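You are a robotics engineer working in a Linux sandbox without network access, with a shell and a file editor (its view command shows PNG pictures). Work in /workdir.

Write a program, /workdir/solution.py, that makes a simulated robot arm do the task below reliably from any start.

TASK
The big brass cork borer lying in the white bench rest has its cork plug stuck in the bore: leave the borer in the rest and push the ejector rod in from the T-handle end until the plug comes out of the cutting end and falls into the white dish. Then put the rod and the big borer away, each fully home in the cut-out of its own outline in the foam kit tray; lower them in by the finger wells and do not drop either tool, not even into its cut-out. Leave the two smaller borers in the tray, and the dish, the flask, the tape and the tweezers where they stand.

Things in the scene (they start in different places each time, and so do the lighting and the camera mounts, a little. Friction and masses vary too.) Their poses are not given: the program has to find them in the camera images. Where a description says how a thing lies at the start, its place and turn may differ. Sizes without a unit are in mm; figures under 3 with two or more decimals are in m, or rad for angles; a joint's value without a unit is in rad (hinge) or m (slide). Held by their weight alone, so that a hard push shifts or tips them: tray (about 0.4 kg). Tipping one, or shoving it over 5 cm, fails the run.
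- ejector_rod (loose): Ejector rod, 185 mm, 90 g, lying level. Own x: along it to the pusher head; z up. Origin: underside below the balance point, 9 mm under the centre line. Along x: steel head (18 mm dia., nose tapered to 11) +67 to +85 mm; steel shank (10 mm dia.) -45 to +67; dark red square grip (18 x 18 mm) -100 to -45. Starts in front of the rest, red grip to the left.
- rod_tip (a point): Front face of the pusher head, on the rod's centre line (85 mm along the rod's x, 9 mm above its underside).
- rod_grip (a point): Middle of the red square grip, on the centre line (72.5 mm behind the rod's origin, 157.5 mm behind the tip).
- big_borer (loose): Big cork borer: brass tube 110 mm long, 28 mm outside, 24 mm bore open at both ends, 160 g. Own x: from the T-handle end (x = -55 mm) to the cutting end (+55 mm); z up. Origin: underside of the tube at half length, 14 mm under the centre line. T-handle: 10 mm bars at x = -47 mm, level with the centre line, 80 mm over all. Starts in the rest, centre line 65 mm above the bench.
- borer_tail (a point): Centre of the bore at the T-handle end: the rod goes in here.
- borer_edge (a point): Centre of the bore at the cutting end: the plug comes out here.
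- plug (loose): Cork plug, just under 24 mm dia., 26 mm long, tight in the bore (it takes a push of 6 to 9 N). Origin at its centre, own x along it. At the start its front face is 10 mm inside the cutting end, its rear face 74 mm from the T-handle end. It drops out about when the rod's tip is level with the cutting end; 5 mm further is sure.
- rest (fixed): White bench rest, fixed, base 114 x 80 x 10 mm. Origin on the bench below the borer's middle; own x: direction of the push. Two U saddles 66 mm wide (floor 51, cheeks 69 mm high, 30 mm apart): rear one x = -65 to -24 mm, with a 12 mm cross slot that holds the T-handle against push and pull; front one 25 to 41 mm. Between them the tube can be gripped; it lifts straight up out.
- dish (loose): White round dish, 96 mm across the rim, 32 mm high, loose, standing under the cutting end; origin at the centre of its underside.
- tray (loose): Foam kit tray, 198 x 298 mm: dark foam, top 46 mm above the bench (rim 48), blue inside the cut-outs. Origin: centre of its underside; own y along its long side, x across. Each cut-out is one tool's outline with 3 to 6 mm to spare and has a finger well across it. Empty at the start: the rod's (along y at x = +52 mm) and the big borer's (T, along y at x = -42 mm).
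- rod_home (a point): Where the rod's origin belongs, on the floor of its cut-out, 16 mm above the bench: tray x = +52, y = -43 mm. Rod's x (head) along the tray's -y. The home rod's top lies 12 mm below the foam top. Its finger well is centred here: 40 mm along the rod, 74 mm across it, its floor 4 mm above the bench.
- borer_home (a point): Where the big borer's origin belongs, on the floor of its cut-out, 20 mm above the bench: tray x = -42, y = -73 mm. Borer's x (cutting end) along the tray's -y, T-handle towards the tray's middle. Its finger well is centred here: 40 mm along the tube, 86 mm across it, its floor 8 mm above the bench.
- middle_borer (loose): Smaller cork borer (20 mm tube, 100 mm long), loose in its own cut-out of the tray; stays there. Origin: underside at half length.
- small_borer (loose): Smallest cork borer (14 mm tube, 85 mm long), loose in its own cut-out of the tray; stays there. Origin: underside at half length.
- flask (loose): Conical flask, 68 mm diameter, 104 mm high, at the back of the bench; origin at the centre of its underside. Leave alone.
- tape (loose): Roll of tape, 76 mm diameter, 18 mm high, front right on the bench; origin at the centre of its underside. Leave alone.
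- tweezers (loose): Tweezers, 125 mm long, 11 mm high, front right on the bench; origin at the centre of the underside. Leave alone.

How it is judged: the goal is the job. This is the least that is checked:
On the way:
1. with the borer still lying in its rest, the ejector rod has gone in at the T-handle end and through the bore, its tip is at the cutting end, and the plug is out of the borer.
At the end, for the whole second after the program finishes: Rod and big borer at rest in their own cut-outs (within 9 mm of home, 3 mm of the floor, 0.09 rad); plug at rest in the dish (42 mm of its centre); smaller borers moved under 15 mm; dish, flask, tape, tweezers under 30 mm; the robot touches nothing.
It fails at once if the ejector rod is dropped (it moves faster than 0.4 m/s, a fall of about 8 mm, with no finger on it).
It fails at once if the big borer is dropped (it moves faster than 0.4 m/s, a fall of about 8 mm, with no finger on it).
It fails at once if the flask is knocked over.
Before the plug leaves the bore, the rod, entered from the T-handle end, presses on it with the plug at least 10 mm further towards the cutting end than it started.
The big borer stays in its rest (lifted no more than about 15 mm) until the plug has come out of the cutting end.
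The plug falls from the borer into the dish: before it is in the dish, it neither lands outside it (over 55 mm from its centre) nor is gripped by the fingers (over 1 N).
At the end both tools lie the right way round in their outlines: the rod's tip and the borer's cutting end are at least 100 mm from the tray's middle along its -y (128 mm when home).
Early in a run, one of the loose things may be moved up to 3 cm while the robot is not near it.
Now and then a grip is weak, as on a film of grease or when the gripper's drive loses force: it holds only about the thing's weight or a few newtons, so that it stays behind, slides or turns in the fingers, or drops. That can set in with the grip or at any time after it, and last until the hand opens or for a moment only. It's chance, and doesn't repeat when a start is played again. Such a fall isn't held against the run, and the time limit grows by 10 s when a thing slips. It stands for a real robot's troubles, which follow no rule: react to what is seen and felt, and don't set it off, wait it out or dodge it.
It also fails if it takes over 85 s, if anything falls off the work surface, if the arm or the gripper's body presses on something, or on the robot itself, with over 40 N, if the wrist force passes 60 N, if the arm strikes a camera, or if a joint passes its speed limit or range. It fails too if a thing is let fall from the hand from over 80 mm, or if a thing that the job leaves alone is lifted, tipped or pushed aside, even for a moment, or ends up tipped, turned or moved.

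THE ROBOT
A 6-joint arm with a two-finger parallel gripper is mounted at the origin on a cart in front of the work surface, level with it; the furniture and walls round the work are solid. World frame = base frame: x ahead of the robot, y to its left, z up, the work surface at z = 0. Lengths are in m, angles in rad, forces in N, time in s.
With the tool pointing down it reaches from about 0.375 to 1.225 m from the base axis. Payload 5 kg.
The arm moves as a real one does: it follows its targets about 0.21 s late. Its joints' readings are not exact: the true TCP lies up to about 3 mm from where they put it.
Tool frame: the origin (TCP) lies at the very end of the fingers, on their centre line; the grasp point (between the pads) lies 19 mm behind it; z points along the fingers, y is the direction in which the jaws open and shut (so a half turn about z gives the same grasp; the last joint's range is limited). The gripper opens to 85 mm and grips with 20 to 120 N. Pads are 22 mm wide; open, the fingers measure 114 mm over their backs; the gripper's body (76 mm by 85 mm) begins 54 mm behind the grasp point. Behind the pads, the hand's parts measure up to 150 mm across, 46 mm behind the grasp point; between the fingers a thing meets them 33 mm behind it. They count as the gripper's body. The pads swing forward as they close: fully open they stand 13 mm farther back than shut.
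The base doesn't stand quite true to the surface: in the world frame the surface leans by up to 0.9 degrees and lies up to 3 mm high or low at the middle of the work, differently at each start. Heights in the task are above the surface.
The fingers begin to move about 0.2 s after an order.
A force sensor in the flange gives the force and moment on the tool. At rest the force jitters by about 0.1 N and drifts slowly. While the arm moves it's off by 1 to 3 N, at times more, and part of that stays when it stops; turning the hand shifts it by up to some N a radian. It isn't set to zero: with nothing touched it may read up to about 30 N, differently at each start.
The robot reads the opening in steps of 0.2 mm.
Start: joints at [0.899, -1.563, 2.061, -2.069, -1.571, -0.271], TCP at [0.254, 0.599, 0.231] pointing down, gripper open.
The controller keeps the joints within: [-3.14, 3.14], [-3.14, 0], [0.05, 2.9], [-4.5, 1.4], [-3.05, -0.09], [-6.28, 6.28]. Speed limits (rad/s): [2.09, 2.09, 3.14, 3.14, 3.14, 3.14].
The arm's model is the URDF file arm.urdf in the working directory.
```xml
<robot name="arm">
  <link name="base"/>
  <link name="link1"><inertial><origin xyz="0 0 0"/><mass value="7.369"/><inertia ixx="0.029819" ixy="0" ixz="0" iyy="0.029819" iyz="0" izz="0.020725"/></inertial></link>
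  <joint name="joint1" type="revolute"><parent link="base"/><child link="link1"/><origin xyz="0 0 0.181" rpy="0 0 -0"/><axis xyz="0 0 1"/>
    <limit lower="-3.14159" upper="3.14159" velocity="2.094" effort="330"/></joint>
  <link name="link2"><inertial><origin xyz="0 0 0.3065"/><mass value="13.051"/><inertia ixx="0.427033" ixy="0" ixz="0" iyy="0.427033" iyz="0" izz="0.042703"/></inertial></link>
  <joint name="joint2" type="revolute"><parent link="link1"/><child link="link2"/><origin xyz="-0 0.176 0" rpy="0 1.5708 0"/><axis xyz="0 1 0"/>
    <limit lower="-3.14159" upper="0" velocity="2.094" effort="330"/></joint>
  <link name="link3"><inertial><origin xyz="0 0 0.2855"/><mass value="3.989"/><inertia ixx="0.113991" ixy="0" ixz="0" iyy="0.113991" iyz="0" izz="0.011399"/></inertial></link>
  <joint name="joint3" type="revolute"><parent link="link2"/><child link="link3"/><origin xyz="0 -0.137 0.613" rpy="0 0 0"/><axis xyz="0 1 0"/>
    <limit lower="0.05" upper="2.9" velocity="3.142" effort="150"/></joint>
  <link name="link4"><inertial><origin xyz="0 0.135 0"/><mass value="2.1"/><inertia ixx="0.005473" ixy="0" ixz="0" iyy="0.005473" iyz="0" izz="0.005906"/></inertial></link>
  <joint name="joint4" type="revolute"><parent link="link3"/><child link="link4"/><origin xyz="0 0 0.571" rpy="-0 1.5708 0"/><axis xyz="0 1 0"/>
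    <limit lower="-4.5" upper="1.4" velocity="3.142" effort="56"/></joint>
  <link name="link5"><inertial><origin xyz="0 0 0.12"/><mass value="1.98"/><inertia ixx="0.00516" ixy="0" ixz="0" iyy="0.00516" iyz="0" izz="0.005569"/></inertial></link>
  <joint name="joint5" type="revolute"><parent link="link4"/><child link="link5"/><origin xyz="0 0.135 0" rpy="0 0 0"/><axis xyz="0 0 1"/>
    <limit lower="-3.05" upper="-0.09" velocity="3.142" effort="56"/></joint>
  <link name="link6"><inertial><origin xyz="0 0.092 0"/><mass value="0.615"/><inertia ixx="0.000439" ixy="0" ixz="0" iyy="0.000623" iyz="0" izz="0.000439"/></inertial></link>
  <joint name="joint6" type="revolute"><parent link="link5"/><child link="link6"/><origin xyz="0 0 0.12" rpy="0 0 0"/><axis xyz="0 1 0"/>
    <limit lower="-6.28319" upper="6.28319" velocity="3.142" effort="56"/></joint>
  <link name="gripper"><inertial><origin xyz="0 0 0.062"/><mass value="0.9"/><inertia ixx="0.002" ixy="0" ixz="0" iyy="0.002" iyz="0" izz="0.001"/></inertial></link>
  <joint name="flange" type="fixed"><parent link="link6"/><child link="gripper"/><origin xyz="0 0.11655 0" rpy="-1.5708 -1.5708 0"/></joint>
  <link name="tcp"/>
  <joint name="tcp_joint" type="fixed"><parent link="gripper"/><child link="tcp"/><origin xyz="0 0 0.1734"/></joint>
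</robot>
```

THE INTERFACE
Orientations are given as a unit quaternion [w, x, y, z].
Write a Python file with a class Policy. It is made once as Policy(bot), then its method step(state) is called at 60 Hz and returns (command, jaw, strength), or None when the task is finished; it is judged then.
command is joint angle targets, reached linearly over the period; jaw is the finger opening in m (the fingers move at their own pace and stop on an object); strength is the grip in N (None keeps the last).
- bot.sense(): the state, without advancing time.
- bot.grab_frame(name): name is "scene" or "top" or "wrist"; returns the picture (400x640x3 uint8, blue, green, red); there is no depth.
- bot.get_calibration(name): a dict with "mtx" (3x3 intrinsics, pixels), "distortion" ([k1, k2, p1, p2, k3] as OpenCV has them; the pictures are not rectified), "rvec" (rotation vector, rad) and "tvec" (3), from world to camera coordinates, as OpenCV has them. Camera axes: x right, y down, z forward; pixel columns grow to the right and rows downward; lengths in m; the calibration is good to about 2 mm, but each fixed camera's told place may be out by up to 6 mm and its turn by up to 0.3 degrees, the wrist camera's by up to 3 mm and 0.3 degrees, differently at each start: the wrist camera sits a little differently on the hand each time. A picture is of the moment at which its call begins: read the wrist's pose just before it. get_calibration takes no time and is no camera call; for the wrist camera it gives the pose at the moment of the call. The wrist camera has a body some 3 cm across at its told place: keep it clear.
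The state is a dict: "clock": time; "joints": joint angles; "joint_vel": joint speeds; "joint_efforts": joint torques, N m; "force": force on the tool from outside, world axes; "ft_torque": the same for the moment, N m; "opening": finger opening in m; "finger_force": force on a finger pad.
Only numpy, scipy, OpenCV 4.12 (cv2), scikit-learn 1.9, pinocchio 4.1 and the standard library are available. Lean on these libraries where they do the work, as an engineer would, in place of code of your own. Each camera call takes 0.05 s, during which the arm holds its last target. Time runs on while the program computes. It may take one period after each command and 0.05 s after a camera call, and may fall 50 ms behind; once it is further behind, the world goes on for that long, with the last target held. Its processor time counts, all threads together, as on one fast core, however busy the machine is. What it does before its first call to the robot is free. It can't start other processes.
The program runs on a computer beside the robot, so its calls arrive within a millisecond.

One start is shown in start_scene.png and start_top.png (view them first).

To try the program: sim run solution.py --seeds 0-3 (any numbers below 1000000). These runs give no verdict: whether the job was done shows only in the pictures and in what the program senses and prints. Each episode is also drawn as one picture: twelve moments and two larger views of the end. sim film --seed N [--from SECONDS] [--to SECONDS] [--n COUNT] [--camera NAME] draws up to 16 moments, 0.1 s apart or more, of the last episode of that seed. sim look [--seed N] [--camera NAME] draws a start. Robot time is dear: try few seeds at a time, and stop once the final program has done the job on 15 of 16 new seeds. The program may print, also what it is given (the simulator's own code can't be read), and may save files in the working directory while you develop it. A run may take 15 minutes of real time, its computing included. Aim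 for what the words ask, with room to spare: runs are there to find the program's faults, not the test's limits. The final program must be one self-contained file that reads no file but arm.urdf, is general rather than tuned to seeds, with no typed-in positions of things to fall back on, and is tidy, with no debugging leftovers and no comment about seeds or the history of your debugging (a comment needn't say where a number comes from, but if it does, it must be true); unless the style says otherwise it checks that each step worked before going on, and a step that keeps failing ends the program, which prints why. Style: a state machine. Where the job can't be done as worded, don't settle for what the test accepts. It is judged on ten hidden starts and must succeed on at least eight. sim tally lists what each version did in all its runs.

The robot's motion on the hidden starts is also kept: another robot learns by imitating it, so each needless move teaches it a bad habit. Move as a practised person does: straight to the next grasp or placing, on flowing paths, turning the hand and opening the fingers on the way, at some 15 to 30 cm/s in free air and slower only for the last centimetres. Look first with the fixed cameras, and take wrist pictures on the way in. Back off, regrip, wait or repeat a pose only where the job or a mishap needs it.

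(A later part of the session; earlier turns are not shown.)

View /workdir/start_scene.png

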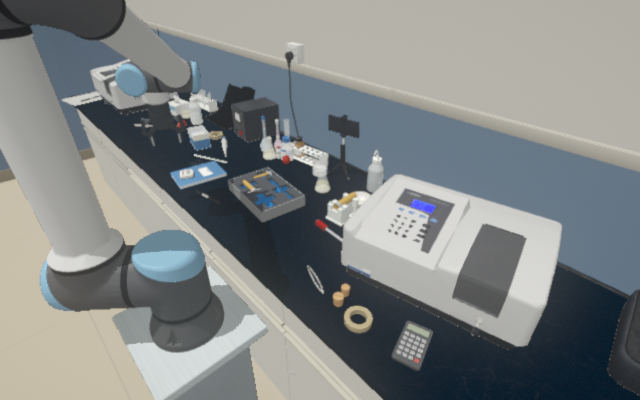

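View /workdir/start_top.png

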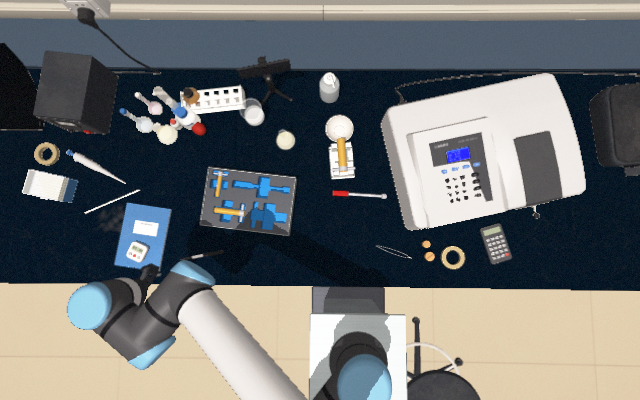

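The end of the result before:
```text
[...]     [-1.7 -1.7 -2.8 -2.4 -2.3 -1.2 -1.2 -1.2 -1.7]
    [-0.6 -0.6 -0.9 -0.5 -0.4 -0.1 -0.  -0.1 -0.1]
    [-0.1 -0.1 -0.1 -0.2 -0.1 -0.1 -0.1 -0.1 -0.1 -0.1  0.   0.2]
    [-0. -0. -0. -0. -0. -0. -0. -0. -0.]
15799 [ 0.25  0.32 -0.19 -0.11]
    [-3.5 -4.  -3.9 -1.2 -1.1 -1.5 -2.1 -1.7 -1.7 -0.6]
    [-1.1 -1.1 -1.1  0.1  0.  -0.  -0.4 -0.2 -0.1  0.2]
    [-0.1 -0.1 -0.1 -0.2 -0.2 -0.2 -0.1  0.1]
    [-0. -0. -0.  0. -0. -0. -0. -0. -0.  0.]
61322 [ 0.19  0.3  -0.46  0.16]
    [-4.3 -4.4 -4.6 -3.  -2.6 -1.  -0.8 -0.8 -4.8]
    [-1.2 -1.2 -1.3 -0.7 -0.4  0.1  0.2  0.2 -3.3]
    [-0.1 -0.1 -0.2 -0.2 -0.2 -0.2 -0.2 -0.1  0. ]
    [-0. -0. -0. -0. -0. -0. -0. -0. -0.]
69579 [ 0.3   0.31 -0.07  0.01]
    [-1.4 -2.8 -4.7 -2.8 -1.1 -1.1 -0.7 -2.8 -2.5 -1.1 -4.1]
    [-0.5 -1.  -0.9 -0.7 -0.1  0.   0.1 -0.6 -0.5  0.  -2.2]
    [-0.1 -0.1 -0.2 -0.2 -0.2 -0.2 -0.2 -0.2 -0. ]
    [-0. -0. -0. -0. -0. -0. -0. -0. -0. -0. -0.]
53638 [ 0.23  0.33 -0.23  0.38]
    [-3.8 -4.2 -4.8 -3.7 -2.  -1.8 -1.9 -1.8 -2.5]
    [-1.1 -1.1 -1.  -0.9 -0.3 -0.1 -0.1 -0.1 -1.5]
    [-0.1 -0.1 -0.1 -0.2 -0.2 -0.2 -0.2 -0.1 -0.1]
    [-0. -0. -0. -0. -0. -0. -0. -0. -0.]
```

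```bash
cd /workdir; python - <<'E'
from dev.ed import Ed
e=Ed()
e.rep('''        change, covariance, edges = fit_edges(''','''        change, _, edges = fit_edges(''')
e.rep('''        return change if len(edges) >= 10 and covariance[0, 0] < (1.5 * MM) ** 2 else None''','''        ends = np.abs(edges[:, 4]) > 0.7
        return change if len(edges) >= 10 and ends.sum() >= 3 else None''')
e.cut("        guided = self.head_in_bore()\n","    def watch_grip",'''        if self.head_in_bore():
            change = self.shift_in_hand(view, (4 * MM, 0.2 * MM, 0.5 * MM, 0.005, 0.002))
            return change is not None and abs(change[0]) < 2.5 * MM
        if self.grasp is BY_GRIP:
            change = self.shift_in_hand(view, (0.1 * MM, 0.3 * MM, 0.3 * MM, 0.04, 0.004))
            return change is not None and abs(change[3] * GRIP_TO_TIP - change[2]) < 3.5 * MM
        change = self.shift_in_hand(view, (4 * MM, 0.2 * MM, 2 * MM, 0.04, 0.002))
        if change is None:
            return False
        slide, _, sink, dip, _ = np.abs(change)
        if slide > 5 * MM or sink > 6 * MM or dip > 0.16:
            return False
        if slide > 2 * MM or sink > 2.5 * MM or dip > 0.09:
            self.take_up(change)
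        return True

''')
e.s=e.s.replace("ROD_TIP - BY_GRIP.along","GRIP_TO_TIP")
e.rep("0.028, 0.042, 45)\n","0.028, 0.042, 45)\nGRIP_TO_TIP = ROD_TIP - BY_GRIP.along\n")
e.rep("edges = [line((-48.1","# The red of the grip is broken by a grey band near each end.\n    edges = [line((-48.1")
e.save()
E
cat > dev/inj.py <<'E'
import sys,os;sys.path.insert(0,'/workdir/dev');sys.path.insert(0,'/workdir')
import dbg,solution as S,numpy as np
class Policy(dbg.Policy):
    def __init__(s,bot):
        super().__init__(bot);s.mode=None;s.on=None;s.used=False
        for i,m in enumerate(open('/workdir/dev/modes.txt').read().split()):
            try:os.mkdir('/workdir/data/lock%d'%i);s.mode=m;break
            except FileExistsError:pass
        print('MODE',s.mode)
    def step(s,st):
        r=super().step(st)
        if r is None:return r
        kind,arg,gap=s.mode.split(':');arg=float(arg);gap=float(gap)
        if not s.used and s.grasp is not None:
            d=np.linalg.norm((s.hand-s.picked_at)[:3,3])
            go={'push':lambda:s.grasp is S.BY_GRIP and s.depth()>arg,'swing':lambda:s.grasp is S.BY_GRIP and d>arg,
                'back':lambda:s.cur=='withdraw' and s.depth()<arg,
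                'rod':lambda:s.grasp is S.BY_SHANK and d>arg,'borer':lambda:s.grasp is S.BY_TUBE and d>arg}[kind]()
            if go:s.used=True;s.on=s.grasp.width+gap*1e-3;s.t0=st['clock'];print('  %.2f INJECT'%st['clock'])
        if s.on and (r[1]>0 or (gap>1 and st['clock']>s.t0+.5)):s.on=None
        return (r[0],s.on,r[2]) if s.on else r
E
rm -rf data/lock*; echo "push:0.06:0.1 rod:0.2:3 borer:0.12:3 swing:0.07:0.3" > dev/modes.txt; time sim run dev/inj.py --seeds 5,8,9,10
```

```text
seed 5: ran (19.57 s, 0.61 s of it while the program computed)
  peaks (forces smoothed over 0.04 s; joint_speed as a share of its limit): {'wrist_N': 12.86, 'joint_speed': 0.56}
  printed:
    MODE push:0.06:0.1
    0.00 survey rod sc 
    /workdir/data/run_1799220375_57582
    0.25 pick rod sc 
      grasp [492.95 122.7    1.46] [-2.04  0.01  0.  ] bench -0.1
    4.02 push rod sc [-1.08  2.86 -0.55  0.7  -1.24  0.61  0.35  8.66  1.99]
      rest [624.99 112.03  50.52] -48.4708236389203 top [ 1.2  -0.04 -3.43 -0.22 -0.45 -0.4 ]
      7.43 INJECT
      7.65 weak True 38.0
      8.00 inhand [-1.66 -0.1  -0.19  0.37 -0.04]
      8.20 inhand None
      8.28 inhand None
    8.3 s, PUSH: the rod has moved in the fingers
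      8.65 inhand None
      8.65 inhand None
    8.65 regrip rod sc 
      9.17 weak False 0.2
    9.42 pick rod sc 
    9.5 s, PICK: the rod does not lie where it was put
    9.78 find rod sc 
    Gave up in FIND with the rod: it is nowhere to be seen
seed 8: ran (30.77 s, 0.24 s of it while the program computed)
  peaks (forces smoothed over 0.04 s; joint_speed as a share of its limit): {'wrist_N': 21.2, 'joint_speed': 0.65}
  printed:
    MODE rod:0.2:3
    0.00 survey rod sc 
    /workdir/data/run_1799220375_81503
    0.26 pick rod sc 
      grasp [470.55 127.75   5.65] [-1.74 -0.04 -0.24] bench -1.1
    3.86 push rod sc [ 0.34  0.25 -0.04  3.19 -1.82 -6.17 -1.26  7.67 11.82]
      rest [571.93  62.34  48.21] 1.4901204173189206 top [ 0.49 -0.22  0.88 -0.05 -1.32 -0.96]
    8.91 withdraw rod sc 
    9.93 set_down rod sc 
      touch dz 1.32
    12.43 pick rod sc 
      grasp [439.87  56.79   1.25] [-1.54  0.    0.01] bench 0.1
    14.41 stow rod sc 
      15.76 INJECT
      16.02 weak True 0.0
      16.31 inhand [   2.07   -1.21   10.6  -225.75   -6.15]
      16.39 inhand [ -2.54   2.2   -7.59 163.4    9.35]
    16.4 s, STOW: the rod has moved in the fingers
    16.69 find rod sc 
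      16.71 weak False 0.0
    17.74 pick rod sc 
      grasp [568.72 302.04  47.25] [-1.43 -0.06  0.01] bench -1.2
    20.61 stow rod sc 
      touch dz 4.28
    22.74 pick borer sc 
      borer in rest frame [-0.22 -0.87  0.79] 0.21937033487716867
      grasp [568.75  61.45  51.05] [0.   0.01 0.02] bench -2.1
    25.02 stow borer sc 
      touch dz -2.54
    Done at 29.5 s: plug in the dish, rod and borer home.
seed 9: ran (26.61 s, 0.12 s of it while the program computed)
  peaks (forces smoothed over 0.04 s; joint_speed as a share of its limit): {'wrist_N': 35.92, 'joint_speed': 0.57}
  printed:
    MODE swing:0.07:0.3
    0.00 survey rod sc 
    /workdir/data/run_1799220375_5057
    0.24 pick rod sc 
      grasp [541.49 114.64   7.18] [-1.4   0.04 -0.29] bench -0.5
    3.81 push rod sc [-1.79  0.1   0.74 -3.48 -1.01 -5.02 -1.13 -6.22  9.48]
      4.66 INJECT
      4.88 weak True 50.2
      5.08 inhand [-0.02  0.01  0.03 20.01  2.43]
      rest [638.19 118.96  49.58] 228.0273267579414 top [ 1.21  3.17  0.42 -3.4   0.39 -1.94]
    8.78 withdraw rod sc 
    9.79 set_down rod sc 
      9.86 inhand [-0.01  0.14  0.04 34.39  3.81]
      9.86 inhand [-0.38  0.12  0.5  65.79  0.92]
      touch dz 2.61
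      12.66 weak False 14.1
    12.91 pick rod sc 
      grasp [527.91  33.89   1.05] [-1.11 -0.01  0.01] bench 0.1
    14.89 stow rod sc 
      touch dz 0.33
    18.62 pick borer sc 
      borer in rest frame [ 1.3  -1.92 -0.95] 15.43403232647183
      grasp [637.   116.67  50.67] [ 0.24 -0.01  0.01] bench -2.3
    21.01 stow borer sc 
      touch dz -0.77
    Done at 25.3 s: plug in the dish, rod and borer home.
seed 10: ran (30.22 s, 0.2 s of it while the program computed)
  peaks (forces smoothed over 0.04 s; joint_speed as a share of its limit): {'wrist_N': 10.96, 'joint_speed': 0.6}
  printed:
    MODE borer:0.12:3
    0.00 survey rod sc 
    /workdir/data/run_1799220375_73172
    0.23 pick rod sc 
      grasp [545.97 155.76   2.97] [-1.83  0.01  0.02] bench 1.4
    3.97 push rod sc [ 1.33 -0.69 -2.   -0.1  -0.09  1.21  1.11  5.7  16.03]
      rest [673.75  54.04  49.83] -57.48203516096024 top [ 1.4   0.07 -2.01 -0.39  0.77 -1.91]
    9.03 withdraw rod sc 
    10.05 set_down rod sc 
      touch dz 0.44
    12.85 pick rod sc 
      grasp [527.46  85.75   2.1 ] [-1.83  0.01  0.02] bench 1.1
    14.12 stow rod sc 
      touch dz -0.13
    17.68 pick borer sc 
      borer in rest frame [ 0.43 -0.8  -0.49] 0.499491232309213
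      grasp [671.17  53.37  51.39] [-0.06  0.01  0.02] bench -1.7
    19.98 stow borer sc 
      21.13 INJECT
      21.35 weak True 0.3
      21.57 inhand None
      21.65 inhand None
    21.6 s, STOW: the borer has moved in the fingers
    21.95 find borer sc 
      21.97 weak False 0.0
    22.85 pick borer sc 
      borer in rest frame [-128.03   93.52  -50.82] -585.3483384327616
      grasp [548.15 156.83   3.59] [-0.64  0.01  0.02] bench 1.6
    24.77 stow borer sc 
      touch dz -0.43
    Done at 28.9 s: plug in the dish, rod and borer home.
seed 5 drawn, picture: /workdir/pics/film_29_5.png
seed 8 drawn, picture: /workdir/pics/film_29_8.png
seed 9 drawn, picture: /workdir/pics/film_29_9.png
seed 10 drawn, picture: /workdir/pics/film_29_10.png
4 run

real	2m32.340s
user	0m0.036s
sys	0m0.004s
```

```bash
cd /workdir; python - <<'E'
from dev.replay import *
L,P=load('57582');sheet(P,7.7,30);trace(L,7.6,9.6,6)
L,P=load('5057');peaks(L);trace(L,3.2,4.3,4)
L,P=load('81503');peaks(L);sheet(P,16,23,out='pics/w.png');trace(L,21.2,22.4,4)
E
```

View /workdir/pics/m.png

View /workdir/pics/w.png

```text
7.60 push [483.8 118.8  57.8] -0.05 v48 [0. 0. 0.] [0. 0. 0.] 15.7 88
7.70 push [488.1 118.6  57.7] -0.05 v43 [-0.3 -0.6  1.4] [-0.06 -0.01  0.  ] 18.0 0
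7.85 push [494.3 118.3  57.7] -0.05 v39 [-0.2 -0.6  0.8] [-0.08 -0.   -0.02] 18.2 0
7.95 push [498.3 118.1  57.7] -0.05 v41 [-0.1  0.7  1.3] [ 0.01  0.   -0.01] 18.2 0
8.10 push [504.3 117.8  57.7] -0.05 v40 [-0.3  0.7  1.5] [ 0.01 -0.02 -0.02] 18.2 0
8.30 push [512.4 117.4  57.7] -0.05 v40 [0.2 0.6 1.9] [-0.02 -0.05 -0.03] 18.2 0
8.40 push [514.6 117.3  57.7] -0.05 v7 [0.5 0.2 1.2] [-0.03 -0.08 -0.03] 18.2 0
8.50 push [515.  117.3  57.7] -0.05 v1 [0.2 0.4 1.6] [-0.   -0.03 -0.03] 18.2 0
8.60 regrip [515.  117.3  57.6] -0.05 v1 [0.1 0.6 1.5] [-0.01 -0.05 -0.04] 18.2 0
8.75 regrip [515.  117.3  57.6] -0.05 v2 [0.7 0.3 1.7] [-0.   -0.05 -0.02] 18.2 0
8.85 regrip [515.  117.3  56.8] -0.05 v15 [ 0.2 -0.2  2.4] [-0.01 -0.03 -0.02] 18.2 0
8.95 regrip [514.5 117.3  54.4] -0.05 v29 [-0.1  0.8  2.3] [-0.02 -0.01 -0.02] 18.2 0
9.05 regrip [513.9 117.4  51.6] -0.05 v26 [-0.3  0.4  2.6] [-0.03  0.08 -0.06] 18.2 0
9.15 regrip [513.4 117.4  49.9] -0.05 v10 [0.1 0.4 3. ] [-0.02  0.08 -0.08] 18.2 0
9.25 regrip [513.3 117.4  49.4] -0.05 v2 [0.3 0.2 3. ] [-0.06  0.08 -0.09] 18.2 0
9.35 regrip [513.4 117.4  49.3] -0.05 v2 [0.4 0.1 3.4] [-0.05  0.11 -0.09] 18.2 0
9.50 pick [513.4 117.5  49.3] -0.05 v0 [ 0.4 -0.   2.4] [ 0.    0.06 -0.08] 29.1 0
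9.60 pick [513.4 117.5  49.3] -0.05 v2 [0.7 0.  2.8] [-0.    0.04 -0.08] 29.1 0
peaks [(3.61, 'pick', 38), (12.69, 'set_down', 13), (14.78, 'pick', 9), (17.86, 'stow', 10), (20.91, 'pick', 24), (24.18, 'stow', 13)]
3.21 pick [541.8 114.6  24.2] -1.41 v77 [0. 0. 0.] [0. 0. 0.] 29.1 0
3.27 pick [541.7 114.6  19. ] -1.40 v76 [-0.   0.7 -0.4] [ 0.    0.01 -0.  ] 29.1 0
3.34 pick [541.6 114.6  14.3] -1.40 v64 [ 0.3 -0.7  0.8] [ 0.01  0.02 -0.03] 29.1 0
3.41 pick [541.5 114.6  10.7] -1.40 v42 [ 0.3 -0.7 -0. ] [ 0.01  0.01 -0.01] 29.1 0
3.48 pick [541.5 114.6   8.7] -1.40 v14 [-8.  -1.1 14.2] [0.23 0.02 0.1 ] 29.1 0
3.54 pick [541.9 114.6   8.2] -1.40 v4 [-18.8  -2.7  30.7] [0.3  0.83 0.23] 29.1 0
3.61 pick [542.  114.6   8.1] -1.40 v2 [-19.7  -2.6  32.2] [0.3  0.83 0.24] 29.1 0
3.67 pick [541.6 114.6   7.5] -1.40 v3 [ 0.6 -0.2 -0. ] [ 0.04 -0.21 -0.01] 20.7 1
3.74 pick [542.1 114.6   7.8] -1.40 v2 [-2.6  0.9 12.3] [ 0.47 -0.23  0.06] 15.5 86
3.86 push [542.1 114.6   7.8] -1.40 v1 [-2.5  0.4 13.2] [ 0.43 -0.23  0.06] 15.5 86
3.92 push [542.  114.6   8.1] -1.40 v14 [ 0.4 -0.5 -1.2] [-0.04  0.03 -0.02] 15.5 84
3.99 push [541.4 114.6   9.7] -1.40 v45 [ 0.7  0.8 -2.7] [ 0.06  0.19 -0.02] 15.5 84
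4.06 push [541.3 114.6  14.1] -1.40 v89 [ 0.1 -0.1 -2.6] [ 0.05  0.16 -0.01] 15.5 84
4.12 push [541.4 114.6  21.3] -1.40 v126 [ 0.  -0.5 -2.3] [ 0.04  0.14 -0.02] 15.5 84
4.24 push [541.8 114.6  37.5] -1.40 v141 [ 0.6 -0.2 -1.2] [ 0.06  0.11 -0.02] 15.5 84
peaks [(3.76, 'pick', 27), (12.19, 'set_down', 15), (14.29, 'pick', 10), (22.01, 'stow', 28), (24.93, 'pick', 30), (28.34, 'stow', 12)]
21.21 stow [564.6 322.7  94.3] -1.48 v124 [0. 0. 0.] [0. 0. 0.] 7.9 40
21.32 stow [561.8 333.2  83.9] -1.50 v131 [-2.2  2.6  0.5] [ 0.05  0.01 -0.01] 7.9 40
21.39 stow [561.1 335.9  75.3] -1.51 v141 [-2.2  1.7 -1.5] [-0.01 -0.01  0.01] 7.9 40
21.46 stow [560.9 337.   66. ] -1.51 v138 [-2.5  1.1 -2.2] [-0.08 -0.03  0.  ] 7.9 40
21.52 stow [560.8 337.4  57.1] -1.51 v126 [-2.1  1.1 -1.6] [-0.07 -0.04  0.01] 7.9 40
21.59 stow [560.7 337.6  49.4] -1.51 v106 [-3.3  1.6 -2.6] [-0.1  -0.04  0.02] 7.9 40
21.66 stow [560.7 337.7  42.9] -1.51 v92 [-2.5  1.9 -2.1] [-0.08 -0.04  0.01] 7.9 40
21.73 stow [560.7 337.7  37.1] -1.51 v84 [-2.4  1.8 -1.6] [-0.06 -0.09 -0.  ] 7.9 40
21.79 stow [560.7 337.7  31.6] -1.51 v79 [-2.4  1.4 -1.2] [-0.09 -0.07  0.03] 7.9 40
21.86 stow [560.6 337.7  26.6] -1.51 v69 [-2.6  1.  -1.5] [-0.08 -0.07  0.  ] 7.9 40
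21.93 stow [560.5 337.7  22.6] -1.51 v50 [-1.7  0.9 -1.9] [-0.07 -0.14 -0.02] 7.9 40
21.99 stow [560.6 337.7  20.2] -1.51 v18 [-7.2 -1.5 21.6] [-0.83  1.58  0.04] 7.9 43
22.06 stow [561.4 337.9  20.2] -1.51 v4 [-6.7 -1.2 20.2] [-0.71  1.48  0.05] 7.9 42
22.12 stow [561.3 337.9  20.3] -1.51 v3 [-4.2 -0.5 12.3] [-0.4   0.55  0.04] 7.9 42
22.19 stow [561.2 337.9  20.5] -1.51 v6 [-1.7  0.9  3.1] [-0.05 -0.18  0.02] 9.4 12
22.26 stow [560.7 337.7  20.3] -1.51 v5 [-2.4  1.4 -0.8] [-0.1  -0.02 -0.01] 18.8 0
22.32 stow [560.6 337.7  20.4] -1.51 v1 [-1.9  1.5 -0.7] [-0.09 -0.05  0.01] 25.7 0
22.39 stow [560.5 337.6  20.7] -1.51 v15 [-1.7  1.6 -1.7] [-0.1  -0.05  0.  ] 25.9 0
```

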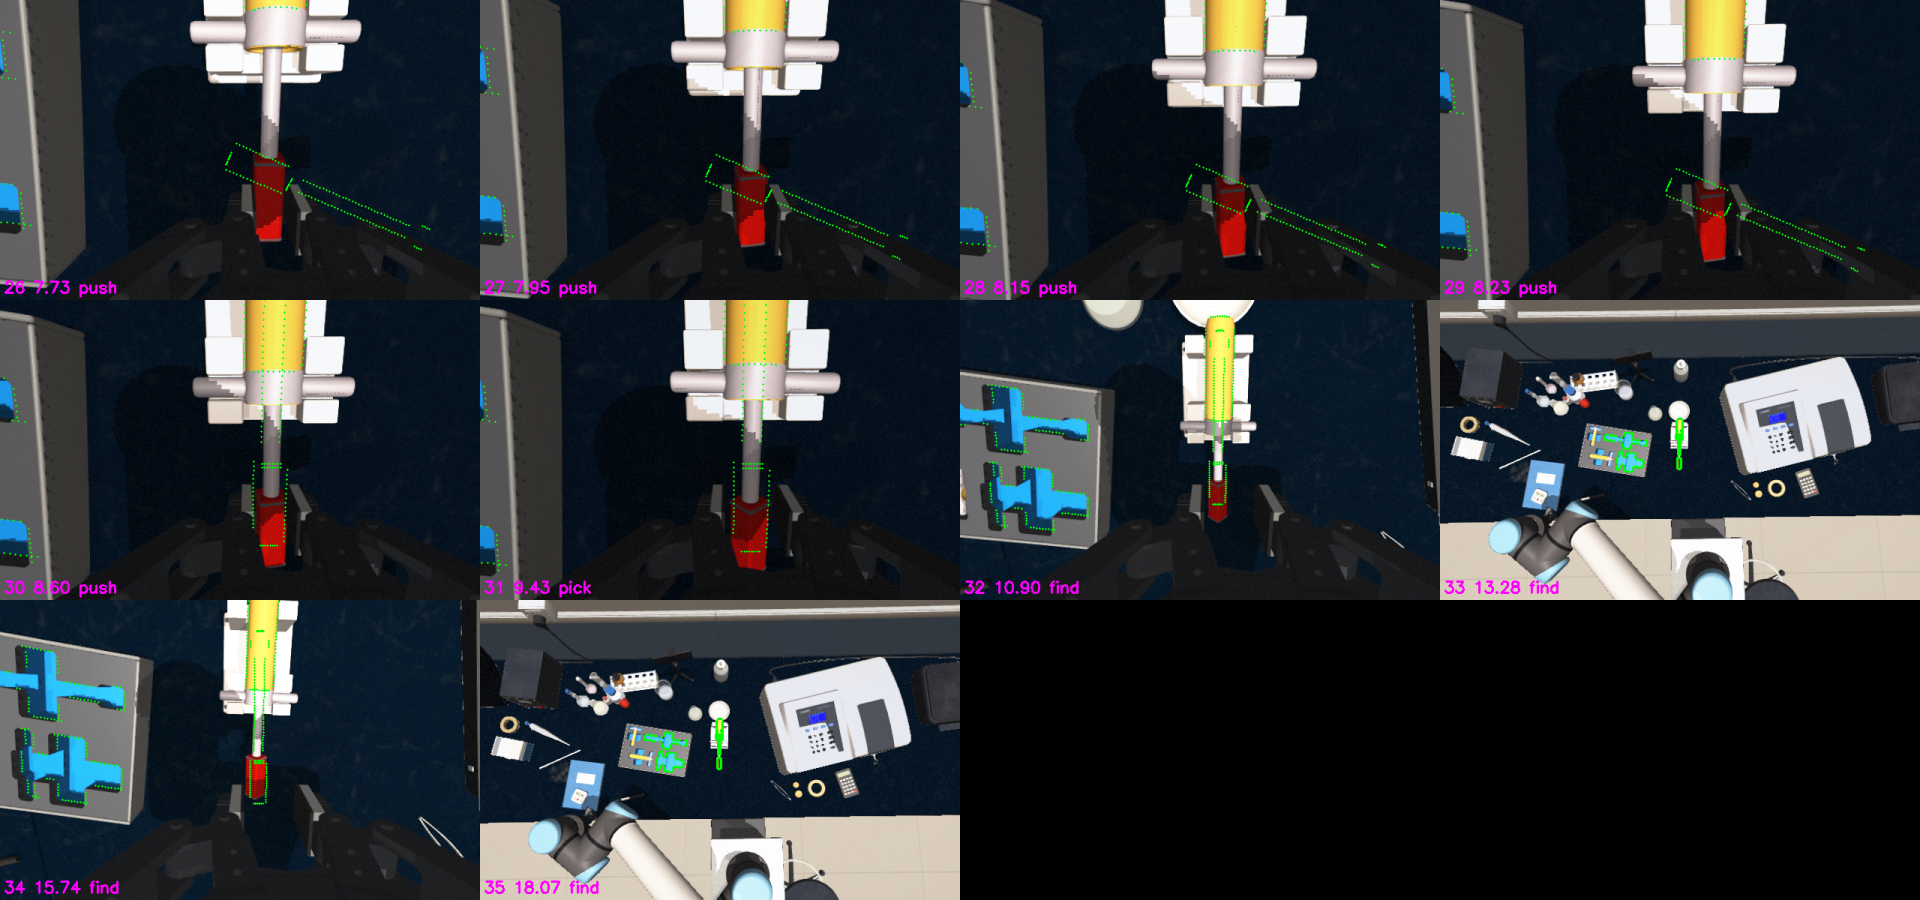

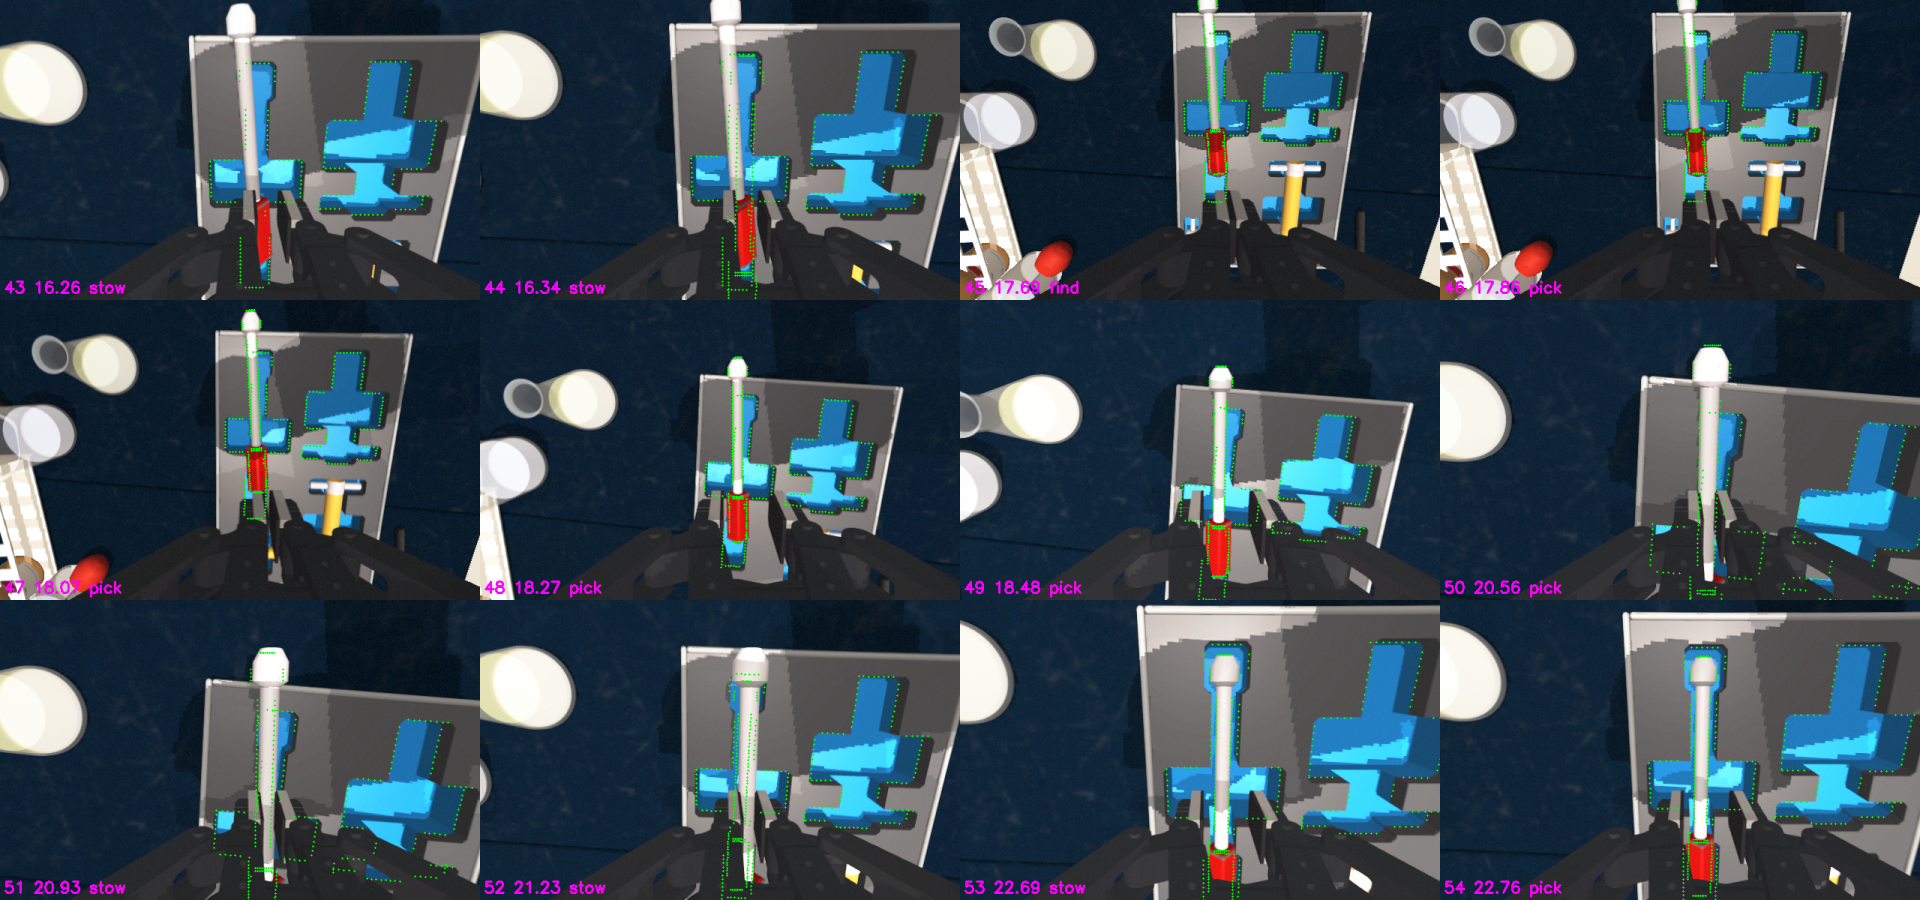

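```bash
cd /workdir; python - <<'E'
from dev.replay import *
L,P=load('5057');sheet(P,2.3,4.3,cols=3,k=1)
for n in ['5057','81503']:
    L,P=load(n)
    p=[p for p in P if p[4]=='pick' and p[7] is not None][0];o=pol(p);print(n,'gap',o.gap_to_rest(o.scene.pose(S.ROD)@S.BY_GRIP.centre), S.apply(S.inverse(o.scene.pose(S.ROD)@S.BY_GRIP.centre)@o.scene.pose(S.BORER),[[-.065,.033,.018],[-.065,-.033,.018]])*1e3)
trace(L,3.3,4,3)
E
sim film --seed 9 --from 3.3 --to 3.8 --n 4 --camera scene
```

View /workdir/pics/m.png

```text
5057 gap 0.029156930863724437 [[-17.01  29.16  59.9 ]
 [ 48.86  33.25  59.91]]
81503 gap 0.04141627616336263 [[25.55 41.42 60.  ]
 [90.55 52.85 59.99]]
3.31 pick [470.9 127.7  18.7] -1.74 v76 [0. 0. 0.] [0. 0. 0.] 29.1 0
3.36 pick [470.8 127.7  15. ] -1.74 v71 [ 0.6 -0.1 -0.7] [-0.   -0.01 -0.01] 29.1 0
3.41 pick [470.7 127.7  11.7] -1.74 v58 [ 0.2 -0.5  0.5] [ 0.03 -0.01 -0.03] 29.1 0
3.46 pick [470.6 127.7   9.2] -1.74 v43 [-0.4  0.6 -0.2] [ 0.01  0.   -0.01] 29.1 0
3.51 pick [470.6 127.7   7.4] -1.74 v25 [ 0.  -0.1 -0.2] [ 0.   -0.02 -0.01] 29.1 0
3.56 pick [470.5 127.7   6.5] -1.74 v13 [ 0.1 -0.  -0. ] [-0.   -0.   -0.03] 29.1 0
3.61 pick [470.5 127.7   6. ] -1.74 v7 [ 0.  -0.3  0.1] [-0.02 -0.01 -0.02] 29.1 0
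3.66 pick [470.5 127.7   5.8] -1.74 v3 [ 0.3 -0.3  0.1] [-0.01 -0.01 -0.03] 29.1 0
3.71 pick [470.5 127.7   5.7] -1.74 v3 [ 0.5 -0.1  0.1] [ 0.   -0.01 -0.02] 23.0 0
3.76 pick [470.8 127.7   5.9] -1.74 v19 [-5.9 -0.5 25.8] [-0.33  0.15 -0.14] 16.7 75
3.81 push [471.1 127.7   6.1] -1.74 v2 [-2.9 -0.1 13.7] [-0.17  0.06 -0.09] 16.1 85
3.91 push [471.1 127.7   6.2] -1.74 v2 [-2.7 -0.  13.1] [-0.14 -0.01 -0.06] 16.1 85
3.96 push [471.  127.7   6.3] -1.74 v8 [1.1 0.5 3.2] [-0.   -0.44 -0.01] 15.9 84
picture: /workdir/pics/part_0_9.png
```

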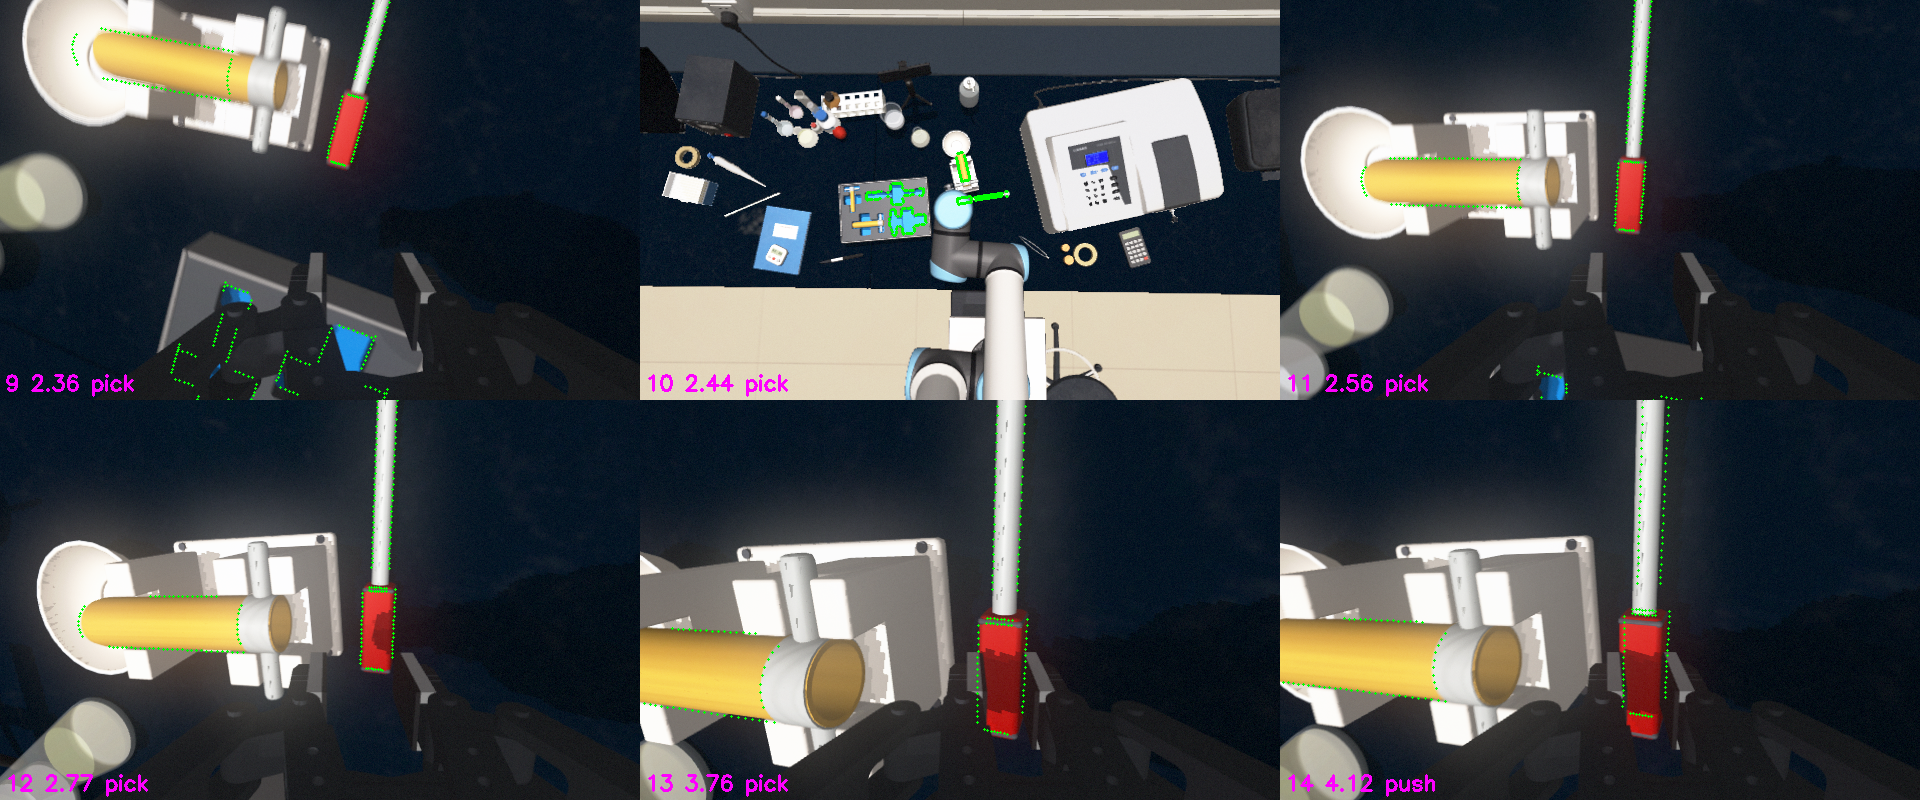

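```bash
cd /workdir; python - <<'E'
from dev.ed import Ed
e=Ed()
e.rep("KNUCKLE_ROOM = 0.059 ","KNUCKLE_ROOM = 0.055 ")
e.rep("np.clip((KNUCKLE_ROOM - abs(gap)) / REST_TOP, 0.0, 0.3)","np.clip((KNUCKLE_ROOM - abs(gap)) / (REST_TOP - ROD_AXIS), 0.0, 0.5)")
e.rep("self.depth - 0.02 * abs(roll)","self.depth - 0.018 * abs(roll)")
e.rep("min(gaps) > KNUCKLE_ROOM + 0.003","min(gaps) > KNUCKLE_ROOM + 0.005")
e.rep("STAND_OFF, ENTERED, NEAR_PLUG, THROUGH = -0.024, 0.008, 0.066, 0.116","STAND_OFF, ENTERED, STAYS_IN, NEAR_PLUG, THROUGH = -0.024, 0.008, 0.035, 0.066, 0.116")
e.rep("MAX_VISITS = 6 ","MAX_VISITS = 7 ")
e.rep("        if abs(offset[0]) < 0.1 and","        if in_bore and self.scene.level[ROD]:\n            yield from self.reach_into_bore()\n        elif abs(offset[0]) < 0.1 and")
e.rep('''        if grasp is not BY_GRIP:
            return State.STOW
        return State.WITHDRAW if self.plug_out else State.PUSH
''','''        if grasp is BY_GRIP:
            return State.WITHDRAW if self.plug_out else State.PUSH
        # A rod that has tumbled may be rolled onto a corner of its grip; the bench lays it flat.
        return State.SET_DOWN if grasp is BY_SHANK and not self.scene.level[ROD] else State.STOW
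''')
e.cut("    def regrip(self):","    def withdraw",'''    def regrip(self):
        """Lower the rod until it lies in the bore by itself, let go, and see how deep it is."""
        if self.grasp is not None:
            lying = self.lying_in_bore(self.depth())
            yield from self.move(lying @ inverse(self.held), CAREFUL, overlap=0)
            yield from self.release(lying)
        yield from self.open_fingers(BY_GRIP.opening + 0.007)
        if not self.discover_in_bore(self.picture("wrist")):
            raise Mishap("the rod does not lie in the bore")
        return State.PICK

''')
e.rep("        if np.linalg.norm((self.hand - self.picked_at)[:2, 3]) < 0.006:","        if self.scene.level[self.tool] and np.linalg.norm((self.hand - self.picked_at)[:2, 3]) < 0.006:")
e.rep("where it was taken if the hand is still there, else on the bench.","where it lay flat if the hand is still there, else on the bench.")
e.cut("        if self.grasp is not None and not self.tool_in_fingers():\n            self.scene.put","    # ---- picking",'''        if self.grasp is None:
            return State.FIND
        depth = self.depth() if self.held_in_bore() else None
        if not self.tool_in_fingers():
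            self.scene.put(self.tool, self.hand @ self.held)
            self.grasp = None
            return State.REGRIP if depth is not None and depth > STAYS_IN else State.FIND
        view = self.picture("wrist")
        if not self.grip_is_sound(view):
            self.follow_slip(view)
        if depth is None:
            return State.SET_DOWN
        return State.REGRIP if self.slipped and not self.plug_out and depth > NEAR_PLUG else State.WITHDRAW

''')
e.rep('''    def slide_to(self, grasp):''','''    def reach_into_bore(self):
        """Put the fingers round the grip of a rod that lies in the bore."""
        self.jaw = BY_GRIP.opening + 0.007
        if self.goal[2, 3] > self.grasp_pose(BY_GRIP, 0.04)[2, 3]:
            yield from self.move(self.grasp_pose(BY_GRIP, 0.028), BRISK)
        yield from self.move(self.grasp_pose(BY_GRIP), CAREFUL, overlap=0.08, limit=12)

    def slide_to(self, grasp):''')
e.rep("self.grasp, self.picked_at, self.slipped, self.doubts = grasp, self.hand, False, 0","self.grasp, self.picked_at, self.doubts = grasp, self.hand, 0\n        self.slipped = grasp is not BY_GRIP and not self.scene.level[grasp.tool]")
e.rep("# whether it has moved in the fingers since","# whether it may sit askew in the fingers")
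e.rep('''    def tip_in_rest(self):''','''    def lying_in_bore(self, depth):
        """The rod's pose when let go: its shank on the bore's mouth, its head against the wall."""
        head = 0.0025 if depth < ROD_TIP else -0.0025
        rise = (head + 0.0065) / (depth - 0.007)
        return (self.rest @ frame((BORER_TAIL + depth - 0.007, 0, BORER_AXIS + head), (0, -rise, 0))
                @ frame((0.007 - ROD_TIP, 0, -ROD_AXIS)))

    def tip_in_rest(self):''')
e.rep('self.sensed["opening"] > self.grasp.width - 0.006','self.sensed["opening"] > 0.004')
e.cut("        upright = (0.5 * MM, 0.005) if self.head_in_bore() else (2 * MM, 0.15)","    def take_up",'''        if self.head_in_bore():
            depth = self.depth_in_picture(view)
            unslipped = self.depth() - (inverse(self.held_on_closing) @ self.held)[0, 3]
            change = None if depth is None else np.array([depth - unslipped, 0, 0, 0, 0])
        else:
            change = self.shift_in_hand(view, (15 * MM, 0.2 * MM, 2 * MM, 0.15, 0.002), reach=60)
        self.take_up(np.zeros(5) if change is None else change)

''')
e.rep('''    def discover(self, view, guess, reach):
        """Search a picture for the tool at each height at which it may have come to lie."""
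''','''    def depth_in_picture(self, view):
        """How deep a rod lies in the bore, from where its grip meets the shank; None if it does not."""
        depths = np.arange(STAYS_IN, THROUGH + 0.01, MM)
        along = np.arange(-64.5, -35.0)
        points = np.column_stack([along * MM, 0 * along, np.full(len(along), ROD_AXIS + 0.005)])
        camera = inverse(self.scene.camera(view))
        pixels = view.project(np.array([apply(camera @ self.lying_in_bore(depth), points)
                                        for depth in depths]))
        red = colour_mask(view.sample(pixels), RED, MM)
        scores = red[:, along < -45].mean(axis=1) - red[:, along > -45].mean(axis=1)
        return depths[scores.argmax()] if scores.max() > 0.6 else None

    def discover_in_bore(self, view):
        depth = self.depth_in_picture(view)
        if depth is not None:
            self.scene.put(ROD, self.lying_in_bore(depth))
        return depth is not None

    def discover(self, view, guess, reach):
        """Search a picture for the tool at each height at which it may have come to lie."""
        if self.tool is ROD and self.rest is not None and self.discover_in_bore(view):
            return True
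''')
e.rep("self.level = {}                # whether each part is known to lie flat","self.level = {}                # whether each part's height and pitch are known")
e.save()
E
python - <<'E'
from dev.replay import *
L,P=load('57582')
for i in range(24,36):
    p=P[i];o=pol(p);o.rest=o.scene.pose(S.BORER);print(i,p[0],p[4],o.depth_in_picture(view(p)))
E
rm -rf data/lock*; echo "push:0.06:0.1 push:0.08:-0.15 back:0.06:3 swing:0.09:3" > dev/modes.txt; time sim run dev/inj.py --seeds 5,9,11,12
```

```text
24 wrist push 0.035
25 wrist push 0.061000000000000026
26 wrist push 0.07300000000000004
27 wrist push 0.07400000000000004
28 wrist push 0.07400000000000004
29 wrist push 0.07400000000000004
30 wrist push 0.07400000000000004
31 wrist pick 0.07200000000000004
32 wrist find 0.07200000000000004
33 top find 0.06900000000000003
34 wrist find 0.07100000000000004
35 top find 0.06900000000000003
seed 5: ran (32.71 s, 0.21 s of it while the program computed)
  peaks (forces smoothed over 0.04 s; joint_speed as a share of its limit): {'wrist_N': 30.19, 'joint_speed': 0.58}
  printed:
    MODE back:0.06:3
    0.00 survey rod sc 
    /workdir/data/run_1799220863_45042
    0.26 pick rod sc 
      grasp [492.91 122.72   1.37] [-2.04  0.01  0.  ] bench -0.2
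    4.03 push rod sc [-1.13  2.86 -0.55  0.74 -0.92  0.73  0.26  8.87  2.43]
      rest [624.98 112.05  50.38] -48.58601552822287 top [ 1.19 -0.02 -3.34 -0.22 -0.46 -0.35]
    9.29 withdraw rod sc 
      9.91 INJECT
      10.12 weak True 38.5
    10.32 set_down rod sc 
      10.39 inhand None
      10.39 inhand [ 16.42   1.22 -11.89 117.91  -1.18]
    10.8 s, SET_DOWN: the rod has left the fingers
    11.07 find rod sc 
      11.09 weak False 0.0
    12.22 pick rod sc 
      grasp [494.38 119.89  27.1 ] [-0.05 -0.01 -0.29] bench -0.0
      15.07 inhand [  4.76   0.04  -0.01   0.17 -11.36]
    15.07 set_down rod sc 
      15.14 inhand [ 0.4  -0.07 -0.43 25.43 -0.72]
      touch dz -2.87
    20.48 pick rod sc 
      grasp [462.06  61.07   0.43] [-2.04  0.01  0.  ] bench -0.6
    21.38 stow rod sc 
      23.26 inhand [ 0.62 -0.1  -2.11 25.58 -1.85]
      touch dz 1.05
    24.94 pick borer sc 
      borer in rest frame [0.35 1.   0.57] 2.6786115572118177
      grasp [622.39 113.14  52.97] [-0.05  0.01  0.  ] bench -0.2
    27.34 stow borer sc 
      touch dz 0.76
    Done at 31.4 s: plug in the dish, rod and borer home.
seed 9: ran (26.45 s, 0.2 s of it while the program computed)
  peaks (forces smoothed over 0.04 s; joint_speed as a share of its limit): {'wrist_N': 11.31, 'joint_speed': 0.78}
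  printed:
    MODE push:0.08:-0.15
    0.00 survey rod sc 
    /workdir/data/run_1799220862_61183
    0.26 pick rod sc 
      grasp [541.04 114.61   8.71] [-1.4   0.07 -0.42] bench -0.5
    3.76 push rod sc [-1.63  0.09  0.73 -3.62 -1.68 -5.   -1.05 -5.65  6.8 ]
      rest [638.41 118.33  49.82] 227.4841364908003 top [ 1.39  3.14 -0.96 -3.35  0.72 -1.95]
      7.36 INJECT
      7.58 weak True 50.4
    8.74 withdraw rod sc 
    9.77 set_down rod sc 
      9.83 inhand [ 0.01  0.16 -0.03 36.53 -0.2 ]
      9.83 inhand [ 0.02  0.12 -0.06 37.32 -0.13]
      10.90 weak False 22.7
      touch dz 3.21
    12.78 pick rod sc 
      grasp [527.2   33.86   1.01] [-1.11 -0.01  0.01] bench 0.0
    14.75 stow rod sc 
      touch dz 0.20
    18.50 pick borer sc 
      borer in rest frame [ 1.26 -1.24 -1.03] 15.142587210208562
      grasp [637.02 116.68  50.82] [ 0.24 -0.    0.01] bench -2.1
    20.88 stow borer sc 
      touch dz -0.44
    Done at 25.1 s: plug in the dish, rod and borer home.
seed 11: ran (32.79 s, 0.21 s of it while the program computed)
  peaks (forces smoothed over 0.04 s; joint_speed as a share of its limit): {'wrist_N': 17.11, 'joint_speed': 0.61}
  printed:
    MODE push:0.06:0.1
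    0.00 survey rod sc 
    /workdir/data/run_1799220862_76554
    0.27 pick rod sc 
      grasp [518.79 198.72  -3.81] [-1.5   0.02  0.03] bench -5.3
      3.72 inhand [-1.74 -0.13  0.09 -0.47  3.02]
    3.72 push rod sc [-1.44 -0.9  -1.92  2.54 -0.71 -5.6  -6.   15.94 30.66]
      rest [642.05  99.49  40.33] 166.4406988795346 top [ 0.89 -3.7   4.4   2.16  0.51  5.01]
      6.92 INJECT
      7.13 weak True 36.8
      7.40 inhand [-4.85  0.   -0.07  0.04  0.12]
      7.48 inhand None
    7.5 s, PUSH: the rod has moved in the fingers
      7.83 inhand None
    7.83 regrip rod sc 
      8.53 weak False 0.8
    9.08 pick rod sc 
      grasp [508.44  77.27  33.27] [ 0.16  0.04 -0.1 ] bench -7.0
    10.18 push rod sc [-1.44 -0.9  -1.92  2.54 -0.71 -5.6  -6.   15.94 30.66]
    12.58 withdraw rod sc 
    13.60 set_down rod sc 
      touch dz 0.11
    16.18 pick rod sc 
      grasp [507.57 123.01  -4.67] [-1.3   0.02  0.03] bench -5.7
      17.48 inhand [ 1.31 -0.18  0.07 -0.45  3.68]
    17.48 stow rod sc 
      19.07 inhand [ -0.07   0.11   0.85 -23.81   0.81]
      touch dz -2.35
    21.47 pick borer sc 
    22.8 s, PICK: the borer is not where it was expected
    23.12 find borer sc 
    23.98 pick borer sc 
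      borer in rest frame [0.88 1.41 8.25] 11.532895292275498
      grasp [639.99 100.33  50.57] [ 0.18  0.02 -0.  ] bench -9.5
    26.49 stow borer sc 
      touch dz -1.12
    Done at 31.5 s: plug in the dish, rod and borer home.
seed 12: ran (36.18 s, 0.26 s of it while the program computed)
  peaks (forces smoothed over 0.04 s; joint_speed as a share of its limit): {'wrist_N': 17.59, 'joint_speed': 0.69}
  printed:
    MODE swing:0.09:3
    0.00 survey rod sc 
    /workdir/data/run_1799220863_84734
    0.25 pick rod sc 
      grasp [391.52 229.09   0.88] [-1.3  -0.01  0.01] bench -0.6
    3.55 push rod sc [-0.36  1.12  1.75  0.68 -0.06 -0.83 -1.27 -7.56  7.28]
      4.60 INJECT
      4.83 weak True 0.0
      rest [565.31  61.41  50.44] -17.77186279560889 top [ 1.72  0.5   2.12 -1.35  2.04 -1.75]
      5.12 inhand None
      5.20 inhand None
    5.2 s, PUSH: the rod has moved in the fingers
    5.50 find rod sc 
      5.52 weak False 0.0
    6.62 pick rod sc 
      grasp [329.74 136.58   3.05] [-0.49 -0.01  0.01] bench 1.5
      8.47 inhand [ 1.28  0.25 -0.1   0.02 -1.53]
    8.47 push rod sc [ -0.69   1.07   1.96   0.03   2.84  -0.44  -0.79 -10.02   9.02]
      rest [564.96  61.34  51.19] -17.490214968642345 top [ 1.77  0.57  1.86 -1.46  2.05 -2.11]
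    12.57 withdraw rod sc 
    13.59 set_down rod sc 
      touch dz 1.40
    15.91 pick rod sc 
      grasp [410.86 159.47   1.22] [-1.3  -0.01  0.01] bench 0.3
    17.19 stow rod sc 
      17.81 weak True 20.1
      18.09 weak False 43.4
      18.18 inhand [   0.4     0.18   -2.57 -172.2    -3.38]
      18.26 inhand [   0.31    0.18   -2.57 -172.31   -3.51]
    18.3 s, STOW: the rod has moved in the fingers
      18.61 inhand [   0.38    0.16   -2.55 -174.47   -3.31]
      18.61 inhand [   0.49    0.12   -4.2  -207.85   -1.73]
    18.61 set_down rod sc 
      18.68 inhand [   0.4     0.16   -2.46 -172.97   -3.28]
      18.68 inhand [   0.49    0.12   -4.07 -206.54   -1.57]
      touch dz 2.67
    21.71 pick rod sc 
      grasp [411.23 159.84   0.82] [-1.29 -0.01  0.01] bench -0.1
    23.61 stow rod sc 
      25.39 inhand [ 4.11 -0.08 -0.96 29.65 -1.2 ]
      touch dz -0.46
    28.04 pick borer sc 
      borer in rest frame [ 1.82 -0.08  0.45] 1.8615008911207345
      grasp [563.78  61.28  53.63] [-0.02 -0.    0.  ] bench 0.5
    30.41 stow borer sc 
      touch dz -1.96
    Done at 34.9 s: plug in the dish, rod and borer home.
seed 5 drawn, picture: /workdir/pics/film_33_5.png
seed 9 drawn, picture: /workdir/pics/film_33_9.png
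seed 11 drawn, picture: /workdir/pics/film_33_11.png
seed 12 drawn, picture: /workdir/pics/film_33_12.png
4 run

real	4m22.629s
user	0m0.042s
sys	0m0.009s
```

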